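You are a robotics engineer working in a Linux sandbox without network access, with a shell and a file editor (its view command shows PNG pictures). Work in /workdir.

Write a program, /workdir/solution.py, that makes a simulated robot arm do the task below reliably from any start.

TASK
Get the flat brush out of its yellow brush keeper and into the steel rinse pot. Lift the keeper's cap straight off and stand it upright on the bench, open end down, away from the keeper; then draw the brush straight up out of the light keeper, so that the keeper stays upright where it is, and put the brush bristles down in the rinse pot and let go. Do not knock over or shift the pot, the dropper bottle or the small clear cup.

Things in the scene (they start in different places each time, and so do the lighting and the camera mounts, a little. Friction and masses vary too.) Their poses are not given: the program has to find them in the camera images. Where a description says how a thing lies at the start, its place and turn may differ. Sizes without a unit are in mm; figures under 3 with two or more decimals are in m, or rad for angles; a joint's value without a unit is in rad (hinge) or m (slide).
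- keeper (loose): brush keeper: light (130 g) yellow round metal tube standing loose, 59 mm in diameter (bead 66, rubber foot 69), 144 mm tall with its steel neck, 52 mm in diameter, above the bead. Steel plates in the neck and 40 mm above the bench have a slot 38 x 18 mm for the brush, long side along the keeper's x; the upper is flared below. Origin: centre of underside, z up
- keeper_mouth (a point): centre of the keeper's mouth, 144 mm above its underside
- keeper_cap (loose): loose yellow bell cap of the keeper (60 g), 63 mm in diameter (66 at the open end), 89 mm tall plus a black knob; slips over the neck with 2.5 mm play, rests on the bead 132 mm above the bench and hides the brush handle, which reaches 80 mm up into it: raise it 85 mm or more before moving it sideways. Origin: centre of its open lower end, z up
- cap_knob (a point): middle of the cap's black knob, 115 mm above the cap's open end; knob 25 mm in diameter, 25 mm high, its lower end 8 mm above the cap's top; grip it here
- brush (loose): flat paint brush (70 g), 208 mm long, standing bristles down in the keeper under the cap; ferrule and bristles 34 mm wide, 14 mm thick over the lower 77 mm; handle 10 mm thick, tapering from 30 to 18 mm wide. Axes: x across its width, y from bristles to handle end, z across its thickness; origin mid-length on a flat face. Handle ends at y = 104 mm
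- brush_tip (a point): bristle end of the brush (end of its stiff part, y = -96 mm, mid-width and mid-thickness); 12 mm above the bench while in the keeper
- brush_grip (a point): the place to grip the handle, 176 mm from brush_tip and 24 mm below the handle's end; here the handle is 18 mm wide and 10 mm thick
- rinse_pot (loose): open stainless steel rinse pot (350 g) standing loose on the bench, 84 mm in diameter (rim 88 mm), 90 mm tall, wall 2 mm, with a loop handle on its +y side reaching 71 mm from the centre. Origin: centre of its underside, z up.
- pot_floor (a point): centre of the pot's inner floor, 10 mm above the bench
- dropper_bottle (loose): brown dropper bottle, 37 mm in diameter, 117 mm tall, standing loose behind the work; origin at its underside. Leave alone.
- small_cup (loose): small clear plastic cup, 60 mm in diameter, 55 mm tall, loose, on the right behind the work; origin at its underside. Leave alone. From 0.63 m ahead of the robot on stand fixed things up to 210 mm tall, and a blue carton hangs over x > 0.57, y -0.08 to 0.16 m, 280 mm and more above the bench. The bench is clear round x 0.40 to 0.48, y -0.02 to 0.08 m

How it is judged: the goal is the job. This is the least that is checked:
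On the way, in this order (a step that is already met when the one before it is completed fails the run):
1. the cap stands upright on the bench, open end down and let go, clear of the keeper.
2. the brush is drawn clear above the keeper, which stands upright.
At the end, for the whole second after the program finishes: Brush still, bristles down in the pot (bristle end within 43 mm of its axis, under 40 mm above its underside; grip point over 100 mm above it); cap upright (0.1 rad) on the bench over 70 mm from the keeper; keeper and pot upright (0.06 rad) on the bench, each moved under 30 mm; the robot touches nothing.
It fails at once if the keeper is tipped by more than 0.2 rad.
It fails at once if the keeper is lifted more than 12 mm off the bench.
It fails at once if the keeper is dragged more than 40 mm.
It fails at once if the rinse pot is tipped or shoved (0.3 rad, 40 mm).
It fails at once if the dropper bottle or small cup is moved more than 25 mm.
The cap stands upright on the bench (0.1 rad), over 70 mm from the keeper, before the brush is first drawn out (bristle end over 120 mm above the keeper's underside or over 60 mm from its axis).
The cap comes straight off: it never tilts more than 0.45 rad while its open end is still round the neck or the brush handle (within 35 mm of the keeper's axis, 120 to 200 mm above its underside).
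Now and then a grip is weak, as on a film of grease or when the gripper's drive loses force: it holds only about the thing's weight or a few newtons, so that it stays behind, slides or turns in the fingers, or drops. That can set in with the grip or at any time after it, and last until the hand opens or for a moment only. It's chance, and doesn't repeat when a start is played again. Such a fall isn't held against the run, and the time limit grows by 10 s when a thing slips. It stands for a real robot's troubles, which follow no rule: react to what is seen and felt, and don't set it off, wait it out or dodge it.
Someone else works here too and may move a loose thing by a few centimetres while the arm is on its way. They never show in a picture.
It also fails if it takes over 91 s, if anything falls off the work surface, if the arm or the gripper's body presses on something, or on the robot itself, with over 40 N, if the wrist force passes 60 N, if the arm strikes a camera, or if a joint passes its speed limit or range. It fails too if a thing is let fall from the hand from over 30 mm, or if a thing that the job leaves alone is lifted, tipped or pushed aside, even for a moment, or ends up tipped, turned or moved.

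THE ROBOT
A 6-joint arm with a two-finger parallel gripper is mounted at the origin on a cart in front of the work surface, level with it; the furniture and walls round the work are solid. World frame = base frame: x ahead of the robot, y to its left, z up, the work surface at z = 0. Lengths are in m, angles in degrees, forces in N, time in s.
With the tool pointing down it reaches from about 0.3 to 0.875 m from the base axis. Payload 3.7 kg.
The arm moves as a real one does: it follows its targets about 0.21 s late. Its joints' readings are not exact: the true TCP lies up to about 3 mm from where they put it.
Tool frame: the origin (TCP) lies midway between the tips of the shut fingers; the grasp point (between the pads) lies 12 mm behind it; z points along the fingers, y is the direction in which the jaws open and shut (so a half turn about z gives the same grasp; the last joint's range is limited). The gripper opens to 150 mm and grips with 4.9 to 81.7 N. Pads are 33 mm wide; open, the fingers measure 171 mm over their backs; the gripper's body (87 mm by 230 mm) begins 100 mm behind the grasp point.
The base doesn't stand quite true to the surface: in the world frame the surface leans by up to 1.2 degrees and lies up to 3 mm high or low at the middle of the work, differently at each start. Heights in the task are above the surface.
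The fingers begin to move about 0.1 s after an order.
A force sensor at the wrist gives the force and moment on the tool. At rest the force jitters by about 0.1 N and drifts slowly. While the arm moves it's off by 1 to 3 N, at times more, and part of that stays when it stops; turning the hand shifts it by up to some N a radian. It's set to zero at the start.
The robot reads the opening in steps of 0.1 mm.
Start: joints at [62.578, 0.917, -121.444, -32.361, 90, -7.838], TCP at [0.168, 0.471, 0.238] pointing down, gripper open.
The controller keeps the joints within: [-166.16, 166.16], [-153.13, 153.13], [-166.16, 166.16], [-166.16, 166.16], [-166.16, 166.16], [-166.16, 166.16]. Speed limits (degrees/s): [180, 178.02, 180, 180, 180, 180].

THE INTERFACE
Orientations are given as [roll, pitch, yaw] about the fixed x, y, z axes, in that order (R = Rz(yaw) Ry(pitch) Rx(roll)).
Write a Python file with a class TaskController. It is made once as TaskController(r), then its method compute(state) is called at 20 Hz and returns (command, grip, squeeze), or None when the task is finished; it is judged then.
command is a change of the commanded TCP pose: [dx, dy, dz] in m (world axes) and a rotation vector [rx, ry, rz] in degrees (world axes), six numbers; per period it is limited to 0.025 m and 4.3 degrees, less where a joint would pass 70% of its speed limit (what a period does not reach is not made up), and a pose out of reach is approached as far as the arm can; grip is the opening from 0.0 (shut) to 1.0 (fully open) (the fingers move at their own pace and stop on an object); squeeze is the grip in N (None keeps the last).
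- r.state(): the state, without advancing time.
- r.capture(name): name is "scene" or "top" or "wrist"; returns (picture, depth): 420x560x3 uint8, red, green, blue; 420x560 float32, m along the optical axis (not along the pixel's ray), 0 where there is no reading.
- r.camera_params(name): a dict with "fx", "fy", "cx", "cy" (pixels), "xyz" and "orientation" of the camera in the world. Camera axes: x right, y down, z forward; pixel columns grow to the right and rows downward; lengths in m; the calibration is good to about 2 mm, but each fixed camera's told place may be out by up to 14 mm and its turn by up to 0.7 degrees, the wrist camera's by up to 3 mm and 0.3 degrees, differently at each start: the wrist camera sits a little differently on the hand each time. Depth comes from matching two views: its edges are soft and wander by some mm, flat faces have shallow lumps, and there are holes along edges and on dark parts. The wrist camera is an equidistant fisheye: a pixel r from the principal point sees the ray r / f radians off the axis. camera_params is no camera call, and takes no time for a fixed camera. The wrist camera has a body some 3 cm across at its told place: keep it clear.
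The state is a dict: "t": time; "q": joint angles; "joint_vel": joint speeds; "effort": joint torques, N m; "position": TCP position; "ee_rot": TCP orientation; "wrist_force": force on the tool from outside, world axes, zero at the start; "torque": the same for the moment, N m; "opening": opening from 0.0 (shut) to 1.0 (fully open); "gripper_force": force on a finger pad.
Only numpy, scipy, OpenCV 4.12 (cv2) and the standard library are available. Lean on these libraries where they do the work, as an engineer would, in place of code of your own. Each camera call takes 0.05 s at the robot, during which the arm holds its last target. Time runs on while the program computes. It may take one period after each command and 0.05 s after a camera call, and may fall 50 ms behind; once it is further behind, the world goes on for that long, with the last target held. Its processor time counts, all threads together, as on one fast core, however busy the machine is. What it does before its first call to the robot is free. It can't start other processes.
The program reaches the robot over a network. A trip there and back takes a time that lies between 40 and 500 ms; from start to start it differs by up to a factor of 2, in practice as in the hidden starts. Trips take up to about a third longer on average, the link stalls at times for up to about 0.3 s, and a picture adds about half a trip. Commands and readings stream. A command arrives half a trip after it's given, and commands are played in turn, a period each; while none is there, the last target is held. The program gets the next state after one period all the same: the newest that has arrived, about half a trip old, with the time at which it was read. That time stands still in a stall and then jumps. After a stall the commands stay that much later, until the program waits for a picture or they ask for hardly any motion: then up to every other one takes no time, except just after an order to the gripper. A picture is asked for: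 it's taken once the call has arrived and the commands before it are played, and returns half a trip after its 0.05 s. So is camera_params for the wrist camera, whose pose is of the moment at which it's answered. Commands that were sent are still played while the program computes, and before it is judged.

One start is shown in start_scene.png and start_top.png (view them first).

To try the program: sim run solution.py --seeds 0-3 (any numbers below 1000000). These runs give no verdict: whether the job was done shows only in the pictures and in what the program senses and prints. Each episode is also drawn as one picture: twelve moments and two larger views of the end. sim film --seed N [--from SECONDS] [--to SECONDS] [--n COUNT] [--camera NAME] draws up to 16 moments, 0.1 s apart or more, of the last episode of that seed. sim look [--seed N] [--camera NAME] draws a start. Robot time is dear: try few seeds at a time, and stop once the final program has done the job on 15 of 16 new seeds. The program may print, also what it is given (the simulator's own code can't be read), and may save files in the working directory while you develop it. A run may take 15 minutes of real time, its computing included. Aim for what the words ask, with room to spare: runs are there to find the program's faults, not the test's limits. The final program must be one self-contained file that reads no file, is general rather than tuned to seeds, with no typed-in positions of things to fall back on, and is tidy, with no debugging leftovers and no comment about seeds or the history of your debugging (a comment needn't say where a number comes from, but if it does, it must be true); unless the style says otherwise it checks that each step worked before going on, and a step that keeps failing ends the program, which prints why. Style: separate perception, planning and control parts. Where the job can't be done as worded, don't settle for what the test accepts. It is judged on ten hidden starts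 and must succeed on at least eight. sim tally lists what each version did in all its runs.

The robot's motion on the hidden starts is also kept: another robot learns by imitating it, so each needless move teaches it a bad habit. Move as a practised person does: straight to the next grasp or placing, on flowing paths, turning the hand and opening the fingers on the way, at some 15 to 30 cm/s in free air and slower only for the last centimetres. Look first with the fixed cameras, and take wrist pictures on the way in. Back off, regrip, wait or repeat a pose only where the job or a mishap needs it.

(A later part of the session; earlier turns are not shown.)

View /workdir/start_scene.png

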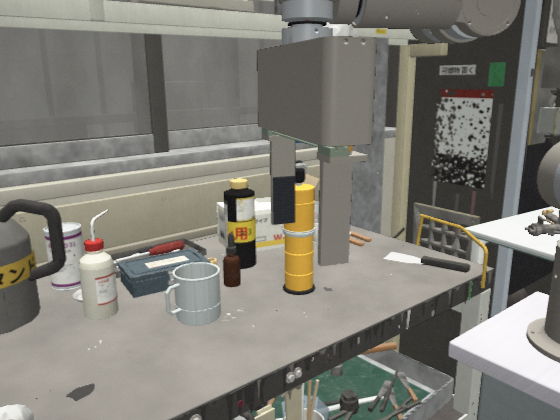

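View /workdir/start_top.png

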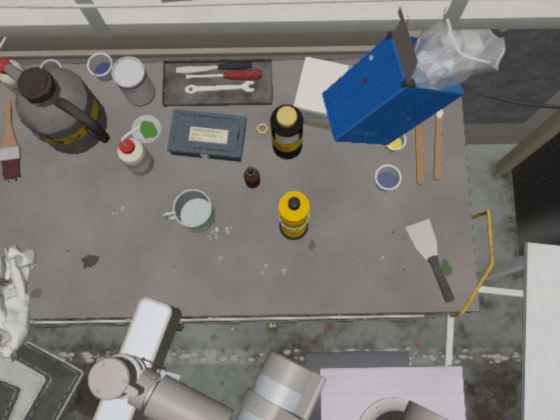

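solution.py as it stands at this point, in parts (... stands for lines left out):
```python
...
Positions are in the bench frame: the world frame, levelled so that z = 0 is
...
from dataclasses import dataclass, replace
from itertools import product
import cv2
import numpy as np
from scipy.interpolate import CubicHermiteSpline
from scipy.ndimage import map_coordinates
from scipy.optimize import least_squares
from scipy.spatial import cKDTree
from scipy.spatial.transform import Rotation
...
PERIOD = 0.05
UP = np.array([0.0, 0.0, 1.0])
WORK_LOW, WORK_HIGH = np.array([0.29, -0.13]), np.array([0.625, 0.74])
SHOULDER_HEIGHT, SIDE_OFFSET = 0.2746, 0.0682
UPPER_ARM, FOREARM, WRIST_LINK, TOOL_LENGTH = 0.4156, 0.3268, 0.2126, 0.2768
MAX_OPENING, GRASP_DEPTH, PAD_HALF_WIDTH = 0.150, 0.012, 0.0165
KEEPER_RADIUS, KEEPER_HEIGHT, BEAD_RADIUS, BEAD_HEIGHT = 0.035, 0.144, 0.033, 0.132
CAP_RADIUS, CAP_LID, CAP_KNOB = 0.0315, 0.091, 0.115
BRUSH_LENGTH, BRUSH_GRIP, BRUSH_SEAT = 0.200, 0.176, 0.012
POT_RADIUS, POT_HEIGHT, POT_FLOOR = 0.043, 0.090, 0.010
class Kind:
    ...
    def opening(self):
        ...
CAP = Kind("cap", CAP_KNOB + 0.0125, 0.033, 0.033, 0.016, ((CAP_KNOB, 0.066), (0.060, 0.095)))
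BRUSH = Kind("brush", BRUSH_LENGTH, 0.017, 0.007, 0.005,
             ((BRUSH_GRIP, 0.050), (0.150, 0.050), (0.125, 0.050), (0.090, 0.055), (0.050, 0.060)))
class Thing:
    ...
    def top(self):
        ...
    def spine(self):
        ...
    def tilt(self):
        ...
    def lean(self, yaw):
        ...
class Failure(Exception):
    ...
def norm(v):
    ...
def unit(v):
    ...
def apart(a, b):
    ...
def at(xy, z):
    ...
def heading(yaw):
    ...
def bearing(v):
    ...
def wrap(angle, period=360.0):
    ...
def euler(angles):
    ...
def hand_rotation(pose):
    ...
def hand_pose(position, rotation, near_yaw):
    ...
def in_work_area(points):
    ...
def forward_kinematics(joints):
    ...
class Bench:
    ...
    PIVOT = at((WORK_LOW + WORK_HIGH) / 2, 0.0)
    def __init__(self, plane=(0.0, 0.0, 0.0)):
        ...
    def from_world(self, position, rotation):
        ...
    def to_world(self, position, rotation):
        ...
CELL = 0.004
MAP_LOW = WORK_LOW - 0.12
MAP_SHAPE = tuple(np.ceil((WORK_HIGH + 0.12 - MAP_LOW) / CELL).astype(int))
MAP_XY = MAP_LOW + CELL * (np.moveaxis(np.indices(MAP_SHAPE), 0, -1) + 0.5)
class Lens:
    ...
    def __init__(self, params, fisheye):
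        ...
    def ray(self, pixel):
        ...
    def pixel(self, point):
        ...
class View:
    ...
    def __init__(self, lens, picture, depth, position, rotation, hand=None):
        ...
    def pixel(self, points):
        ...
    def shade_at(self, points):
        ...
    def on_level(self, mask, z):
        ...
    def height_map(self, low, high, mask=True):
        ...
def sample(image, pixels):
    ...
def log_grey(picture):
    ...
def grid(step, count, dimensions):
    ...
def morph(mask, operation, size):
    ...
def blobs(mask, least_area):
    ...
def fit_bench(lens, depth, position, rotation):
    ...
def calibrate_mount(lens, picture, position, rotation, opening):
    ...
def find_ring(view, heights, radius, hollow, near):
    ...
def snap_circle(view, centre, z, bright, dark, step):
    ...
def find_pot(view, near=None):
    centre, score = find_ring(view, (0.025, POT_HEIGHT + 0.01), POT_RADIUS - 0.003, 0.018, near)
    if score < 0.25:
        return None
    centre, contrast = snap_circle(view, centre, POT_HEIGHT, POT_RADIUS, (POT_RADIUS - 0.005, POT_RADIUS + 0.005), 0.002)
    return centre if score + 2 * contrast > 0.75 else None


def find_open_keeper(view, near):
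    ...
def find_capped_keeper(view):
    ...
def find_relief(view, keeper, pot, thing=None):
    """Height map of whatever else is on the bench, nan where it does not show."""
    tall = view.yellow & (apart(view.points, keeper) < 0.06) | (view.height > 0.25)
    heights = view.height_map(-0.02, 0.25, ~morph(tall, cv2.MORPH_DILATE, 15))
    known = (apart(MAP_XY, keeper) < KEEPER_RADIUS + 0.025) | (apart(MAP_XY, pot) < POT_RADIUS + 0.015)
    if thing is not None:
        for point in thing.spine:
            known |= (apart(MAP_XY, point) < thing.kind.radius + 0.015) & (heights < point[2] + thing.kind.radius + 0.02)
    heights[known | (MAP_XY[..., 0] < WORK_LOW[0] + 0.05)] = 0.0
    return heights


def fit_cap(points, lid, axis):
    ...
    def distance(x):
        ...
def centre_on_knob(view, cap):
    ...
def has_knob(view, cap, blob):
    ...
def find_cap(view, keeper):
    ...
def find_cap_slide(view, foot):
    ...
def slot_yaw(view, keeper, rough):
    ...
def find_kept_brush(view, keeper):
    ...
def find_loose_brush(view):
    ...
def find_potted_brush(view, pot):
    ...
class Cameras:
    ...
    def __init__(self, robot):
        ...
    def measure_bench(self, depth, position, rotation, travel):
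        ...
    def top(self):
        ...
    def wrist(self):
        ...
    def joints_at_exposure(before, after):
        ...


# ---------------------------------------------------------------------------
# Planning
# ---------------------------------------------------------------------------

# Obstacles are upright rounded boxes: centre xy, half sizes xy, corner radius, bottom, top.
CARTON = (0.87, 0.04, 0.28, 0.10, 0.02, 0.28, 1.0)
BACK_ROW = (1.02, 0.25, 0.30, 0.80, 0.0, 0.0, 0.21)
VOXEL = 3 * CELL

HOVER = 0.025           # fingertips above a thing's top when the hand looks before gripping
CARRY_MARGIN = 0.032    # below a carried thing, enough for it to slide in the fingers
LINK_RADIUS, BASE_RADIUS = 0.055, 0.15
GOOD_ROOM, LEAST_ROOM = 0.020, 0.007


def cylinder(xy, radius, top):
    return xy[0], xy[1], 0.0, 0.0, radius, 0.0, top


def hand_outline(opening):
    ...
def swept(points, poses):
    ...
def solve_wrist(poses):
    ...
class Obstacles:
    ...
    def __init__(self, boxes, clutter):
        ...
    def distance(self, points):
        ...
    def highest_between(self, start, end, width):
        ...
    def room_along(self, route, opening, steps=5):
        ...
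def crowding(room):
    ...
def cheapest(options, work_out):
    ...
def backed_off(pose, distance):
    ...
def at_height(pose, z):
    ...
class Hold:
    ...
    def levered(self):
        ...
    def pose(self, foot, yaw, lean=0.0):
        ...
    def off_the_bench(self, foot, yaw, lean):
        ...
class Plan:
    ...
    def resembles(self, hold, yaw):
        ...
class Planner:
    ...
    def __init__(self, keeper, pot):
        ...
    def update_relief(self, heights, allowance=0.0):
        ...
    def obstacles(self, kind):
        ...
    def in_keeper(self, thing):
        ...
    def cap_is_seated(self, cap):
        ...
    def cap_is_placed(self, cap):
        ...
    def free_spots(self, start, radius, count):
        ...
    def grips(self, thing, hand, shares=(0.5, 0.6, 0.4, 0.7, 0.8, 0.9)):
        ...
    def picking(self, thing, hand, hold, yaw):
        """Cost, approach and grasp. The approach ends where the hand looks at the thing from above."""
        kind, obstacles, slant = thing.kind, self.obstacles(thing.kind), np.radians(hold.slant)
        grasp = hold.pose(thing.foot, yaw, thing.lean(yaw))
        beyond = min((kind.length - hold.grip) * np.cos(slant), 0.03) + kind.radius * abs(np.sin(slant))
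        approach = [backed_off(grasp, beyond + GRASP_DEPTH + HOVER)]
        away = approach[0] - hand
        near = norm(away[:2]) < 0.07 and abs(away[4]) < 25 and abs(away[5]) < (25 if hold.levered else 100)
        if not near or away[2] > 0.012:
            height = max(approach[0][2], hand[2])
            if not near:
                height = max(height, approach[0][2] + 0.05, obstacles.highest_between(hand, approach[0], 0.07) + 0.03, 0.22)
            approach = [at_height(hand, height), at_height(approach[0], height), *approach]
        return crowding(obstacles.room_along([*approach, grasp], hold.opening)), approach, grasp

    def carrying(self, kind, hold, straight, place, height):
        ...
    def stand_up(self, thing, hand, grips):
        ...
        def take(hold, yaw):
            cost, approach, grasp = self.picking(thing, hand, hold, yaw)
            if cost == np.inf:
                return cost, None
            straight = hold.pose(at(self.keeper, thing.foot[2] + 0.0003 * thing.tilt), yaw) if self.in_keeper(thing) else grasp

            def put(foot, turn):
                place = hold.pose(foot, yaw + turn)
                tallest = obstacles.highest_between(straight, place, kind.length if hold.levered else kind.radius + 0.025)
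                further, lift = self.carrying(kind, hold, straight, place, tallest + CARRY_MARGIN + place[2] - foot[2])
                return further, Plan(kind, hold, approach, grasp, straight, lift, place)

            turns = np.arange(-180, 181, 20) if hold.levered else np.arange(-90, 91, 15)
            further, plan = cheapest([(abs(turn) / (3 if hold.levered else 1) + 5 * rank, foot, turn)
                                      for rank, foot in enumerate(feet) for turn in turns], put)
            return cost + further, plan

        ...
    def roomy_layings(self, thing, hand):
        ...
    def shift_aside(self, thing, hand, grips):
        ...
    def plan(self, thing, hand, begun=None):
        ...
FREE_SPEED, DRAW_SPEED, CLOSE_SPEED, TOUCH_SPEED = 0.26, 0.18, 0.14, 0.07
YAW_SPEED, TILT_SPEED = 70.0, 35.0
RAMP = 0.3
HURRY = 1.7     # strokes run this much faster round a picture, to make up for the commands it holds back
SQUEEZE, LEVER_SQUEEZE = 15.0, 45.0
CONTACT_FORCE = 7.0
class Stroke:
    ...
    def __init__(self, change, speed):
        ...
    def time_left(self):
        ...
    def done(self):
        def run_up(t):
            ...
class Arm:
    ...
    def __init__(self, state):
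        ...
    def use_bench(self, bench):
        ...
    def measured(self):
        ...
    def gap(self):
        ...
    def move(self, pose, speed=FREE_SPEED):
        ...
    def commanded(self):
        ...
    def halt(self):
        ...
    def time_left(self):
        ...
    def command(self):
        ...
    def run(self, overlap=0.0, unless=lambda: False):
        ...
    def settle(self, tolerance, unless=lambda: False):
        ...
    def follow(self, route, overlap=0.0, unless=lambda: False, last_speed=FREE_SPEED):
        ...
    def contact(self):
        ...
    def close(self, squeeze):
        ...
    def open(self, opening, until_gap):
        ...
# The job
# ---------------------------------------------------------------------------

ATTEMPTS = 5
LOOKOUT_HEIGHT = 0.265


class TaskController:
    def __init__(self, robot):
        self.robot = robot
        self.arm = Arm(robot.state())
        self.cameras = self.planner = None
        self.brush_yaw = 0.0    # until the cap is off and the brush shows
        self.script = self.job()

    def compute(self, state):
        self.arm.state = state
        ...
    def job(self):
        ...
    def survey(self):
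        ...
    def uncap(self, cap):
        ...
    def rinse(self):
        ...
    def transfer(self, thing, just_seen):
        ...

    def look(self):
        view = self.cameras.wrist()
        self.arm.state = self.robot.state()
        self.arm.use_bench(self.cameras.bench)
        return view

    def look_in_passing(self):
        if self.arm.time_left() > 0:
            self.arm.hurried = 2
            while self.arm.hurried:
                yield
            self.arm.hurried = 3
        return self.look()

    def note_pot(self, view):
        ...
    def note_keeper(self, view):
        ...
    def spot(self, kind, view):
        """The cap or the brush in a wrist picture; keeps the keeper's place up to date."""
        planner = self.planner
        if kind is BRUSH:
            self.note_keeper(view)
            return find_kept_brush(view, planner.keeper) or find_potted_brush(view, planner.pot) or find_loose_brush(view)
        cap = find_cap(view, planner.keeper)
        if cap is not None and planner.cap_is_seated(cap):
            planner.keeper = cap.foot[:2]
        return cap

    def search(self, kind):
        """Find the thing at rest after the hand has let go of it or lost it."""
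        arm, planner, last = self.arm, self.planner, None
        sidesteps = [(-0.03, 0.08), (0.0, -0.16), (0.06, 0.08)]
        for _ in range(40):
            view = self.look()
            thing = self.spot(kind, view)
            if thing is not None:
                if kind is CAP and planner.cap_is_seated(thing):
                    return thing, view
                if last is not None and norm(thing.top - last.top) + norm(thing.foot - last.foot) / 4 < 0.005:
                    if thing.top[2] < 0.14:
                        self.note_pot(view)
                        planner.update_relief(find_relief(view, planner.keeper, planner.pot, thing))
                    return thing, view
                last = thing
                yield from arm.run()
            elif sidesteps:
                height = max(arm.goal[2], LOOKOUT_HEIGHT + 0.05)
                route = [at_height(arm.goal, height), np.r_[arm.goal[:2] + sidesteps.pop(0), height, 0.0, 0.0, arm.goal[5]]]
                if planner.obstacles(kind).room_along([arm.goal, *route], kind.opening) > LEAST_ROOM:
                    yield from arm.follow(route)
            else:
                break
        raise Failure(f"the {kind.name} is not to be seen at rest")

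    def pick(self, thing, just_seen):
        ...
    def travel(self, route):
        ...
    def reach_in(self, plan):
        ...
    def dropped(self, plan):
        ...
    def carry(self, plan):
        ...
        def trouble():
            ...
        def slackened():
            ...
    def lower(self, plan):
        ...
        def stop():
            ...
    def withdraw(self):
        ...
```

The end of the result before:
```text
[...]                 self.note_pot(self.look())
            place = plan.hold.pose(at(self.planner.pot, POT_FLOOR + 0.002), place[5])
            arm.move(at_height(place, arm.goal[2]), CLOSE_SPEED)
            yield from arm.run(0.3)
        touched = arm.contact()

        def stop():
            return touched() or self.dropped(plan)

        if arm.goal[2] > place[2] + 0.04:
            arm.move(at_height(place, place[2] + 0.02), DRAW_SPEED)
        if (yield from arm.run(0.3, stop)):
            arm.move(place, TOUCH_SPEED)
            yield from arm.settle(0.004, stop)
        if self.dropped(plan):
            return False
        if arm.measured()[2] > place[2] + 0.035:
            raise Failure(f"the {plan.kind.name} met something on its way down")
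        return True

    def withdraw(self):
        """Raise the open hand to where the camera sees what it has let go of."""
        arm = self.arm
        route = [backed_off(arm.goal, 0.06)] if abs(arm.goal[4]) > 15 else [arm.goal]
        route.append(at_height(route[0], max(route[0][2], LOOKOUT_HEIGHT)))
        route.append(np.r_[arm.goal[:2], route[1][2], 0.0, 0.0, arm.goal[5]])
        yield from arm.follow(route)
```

```bash
cd /workdir && cat > /tmp/e.py <<'EOF'
s=open('solution.py').read()
def rep(a,b):
    global s
    assert s.count(a)==1,(s.count(a),a)
    s=s.replace(a,b)
rep("""    centre, contrast = snap_circle(view, centre, POT_HEIGHT, POT_RADIUS, (POT_RADIUS - 0.005, POT_RADIUS + 0.005), 0.002)
""","""    beside_rim = POT_RADIUS - 0.005, POT_RADIUS + 0.005
    centre, contrast = snap_circle(view, centre, POT_HEIGHT, POT_RADIUS, beside_rim, 0.002)
""")
rep("""        for point in thing.spine:
            known |= (apart(MAP_XY, point) < thing.kind.radius + 0.015) & (heights < point[2] + thing.kind.radius + 0.02)
""","""        radius = thing.kind.radius
        for point in thing.spine:
            known |= (apart(MAP_XY, point) < radius + 0.015) & (heights < point[2] + radius + 0.02)
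""")
rep("""                height = max(height, approach[0][2] + 0.05, obstacles.highest_between(hand, approach[0], 0.07) + 0.03, 0.22)
""","""                tallest = obstacles.highest_between(hand, approach[0], 0.07)
                height = max(height, approach[0][2] + 0.05, tallest + 0.03, 0.22)
""")
rep("""            straight = hold.pose(at(self.keeper, thing.foot[2] + 0.0003 * thing.tilt), yaw) if self.in_keeper(thing) else grasp
""","""            straight = grasp
            if self.in_keeper(thing):
                straight = hold.pose(at(self.keeper, thing.foot[2] + STRAIGHTENING_RISE * thing.tilt), yaw)
""")
rep("""                tallest = obstacles.highest_between(straight, place, kind.length if hold.levered else kind.radius + 0.025)
""","""                width = kind.length if hold.levered else kind.radius + 0.025
                tallest = obstacles.highest_between(straight, place, width)
""")
rep("""            return find_kept_brush(view, planner.keeper) or find_potted_brush(view, planner.pot) or find_loose_brush(view)
""","""            return (find_kept_brush(view, planner.keeper) or find_potted_brush(view, planner.pot)
                    or find_loose_brush(view))
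""")
rep("""                route = [at_height(arm.goal, height), np.r_[arm.goal[:2] + sidesteps.pop(0), height, 0.0, 0.0, arm.goal[5]]]
""","""                lookout = np.r_[arm.goal[:2] + sidesteps.pop(0), height, 0.0, 0.0, arm.goal[5]]
                route = [at_height(arm.goal, height), lookout]
""")
rep("""CARTON = (0.87, 0.04, 0.28, 0.10, 0.02, 0.28, 1.0)
BACK_ROW = (1.02, 0.25, 0.30, 0.80, 0.0, 0.0, 0.21)
""","""# These two are the fixtures that the task states; the nearer part of the back row is in the relief map.
CARTON = (0.87, 0.04, 0.28, 0.10, 0.02, 0.28, 1.0)
BACK_ROW = (1.02, 0.25, 0.30, 0.80, 0.0, 0.0, 0.21)
""")
rep("""LINK_RADIUS, BASE_RADIUS = 0.055, 0.15
""","""STRAIGHTENING_RISE = 0.0003     # per degree by which a crooked thing is turned, to keep it off the keeper
LINK_RADIUS, BASE_RADIUS = 0.055, 0.15
""")
rep("""class TaskController:
""","""class TaskController:
    \"\"\"Runs the job as a generator that is stepped once a period.\"\"\"

""")
rep("""    def look_in_passing(self):
""","""    def look_in_passing(self):
        \"\"\"A wrist picture that does not stop the hand.\"\"\"
""")
open('solution.py','w').write(s)
EOF
python3 /tmp/e.py && awk 'length>120{print FNR": "length}' solution.py; python3 -m pyflakes solution.py 2>/dev/null; python3 -c "import ast;ast.parse(open('solution.py').read())"; cat dev/inj.py; cat dev/wrap.py; sim tally
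```

```text
exec(open('/workdir/dev/wrap.py').read())
import json,random
Base=TaskController
class TaskController(Base):
    """development only: lets go once, some periods after the first grip of a thing"""
    def inject(s,st,o):
        if not hasattr(s,'n'):
            c=json.load(open('/workdir/dev/inj.json'));s.kind=c['kind'];s.n=random.SystemRandom().randint(*c['n']);s.k=None;print('inject',s.kind,s.n)
        g=st['opening']*.15
        if s.k is None and st['gripper_force']>10 and (g>.02)==(s.kind=='cap'):s.k=0;s.g=g
        if s.k is not None:
            s.k+=1
            if s.n<=s.k<s.n+5:return o[0],(s.g+.004)/.15,o[2]
        return o
import pickle, os, numpy as np, time
np.set_printoptions(precision=4,suppress=True,linewidth=250)
M={'__name__':'builtins'}
exec(compile(open('/workdir/solution.py').read(),'solution.py','exec'),M)
class TaskController(M['TaskController']):
    def __init__(s,r):
        s.tag=f"{int(time.time())%100000}_{os.urandom(2).hex()}"
        s.f=open(f'/workdir/dev/logs/{s.tag}.pkl','wb')
        V=M['View'];oi=V.__init__
        def init(v,lens,pic,dep,pos,rot,*a,**k):
            oi(v,lens,pic,dep,pos,rot,*a,**k)
            if s.f.tell()<4e7:pickle.dump(dict(focal=lens.focal,centre=lens.centre,fish=lens.fisheye,pic=pic,dep=dep,pos=pos,rot=rot.as_quat(),state=r.state(),args=a,kw=k),s.f)
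        V.__init__=init
        print('log',s.tag)
        super().__init__(r)
    def inject(s,st,o): return o
    def compute(s,st):
        try: o=super().compute(st)
        except Exception:
            import traceback;print(traceback.format_exc());o=None
        if o is not None:o=s.inject(st,o)
        pickle.dump((st,s.arm.sent[0].copy(),s.arm.opening),s.f);s.f.flush()
        return o
version 1, dev/probe.py: 6 runs, on seeds 0-5; peak wrist force 0 N, highest fall 0 mm, largest shift of a thing to be left alone 0 mm
version 2, dev/probe2.py: 2 runs, on seeds 0-1; peak wrist force 1 N, highest fall 0 mm, largest shift of a thing to be left alone 0 mm
version 3, dev/wrap.py: 4 runs, on seeds 0-3; peak wrist force 51 N, highest fall 0 mm, largest shift of a thing to be left alone 0 mm
version 4, dev/wrap.py: 18 runs, on seeds 0-9,14-21; peak wrist force 3 N, highest fall 4 mm, largest shift of a thing to be left alone 1 mm
version 5, dev/inj.py: 12 runs, on seeds 10-13,22-29; peak wrist force 70 N, highest fall 581 mm, largest shift of a thing to be left alone 3 mm
version 6, dev/slant.py: 2 runs, on seeds 30-31; peak wrist force 3 N, highest fall 1 mm, largest shift of a thing to be left alone 1 mm
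version 7, dev/over.py: 2 runs, on seeds 32-33; peak wrist force 28 N, highest fall 0 mm, largest shift of a thing to be left alone 0 mm
The program as it stands hasn't run.
```

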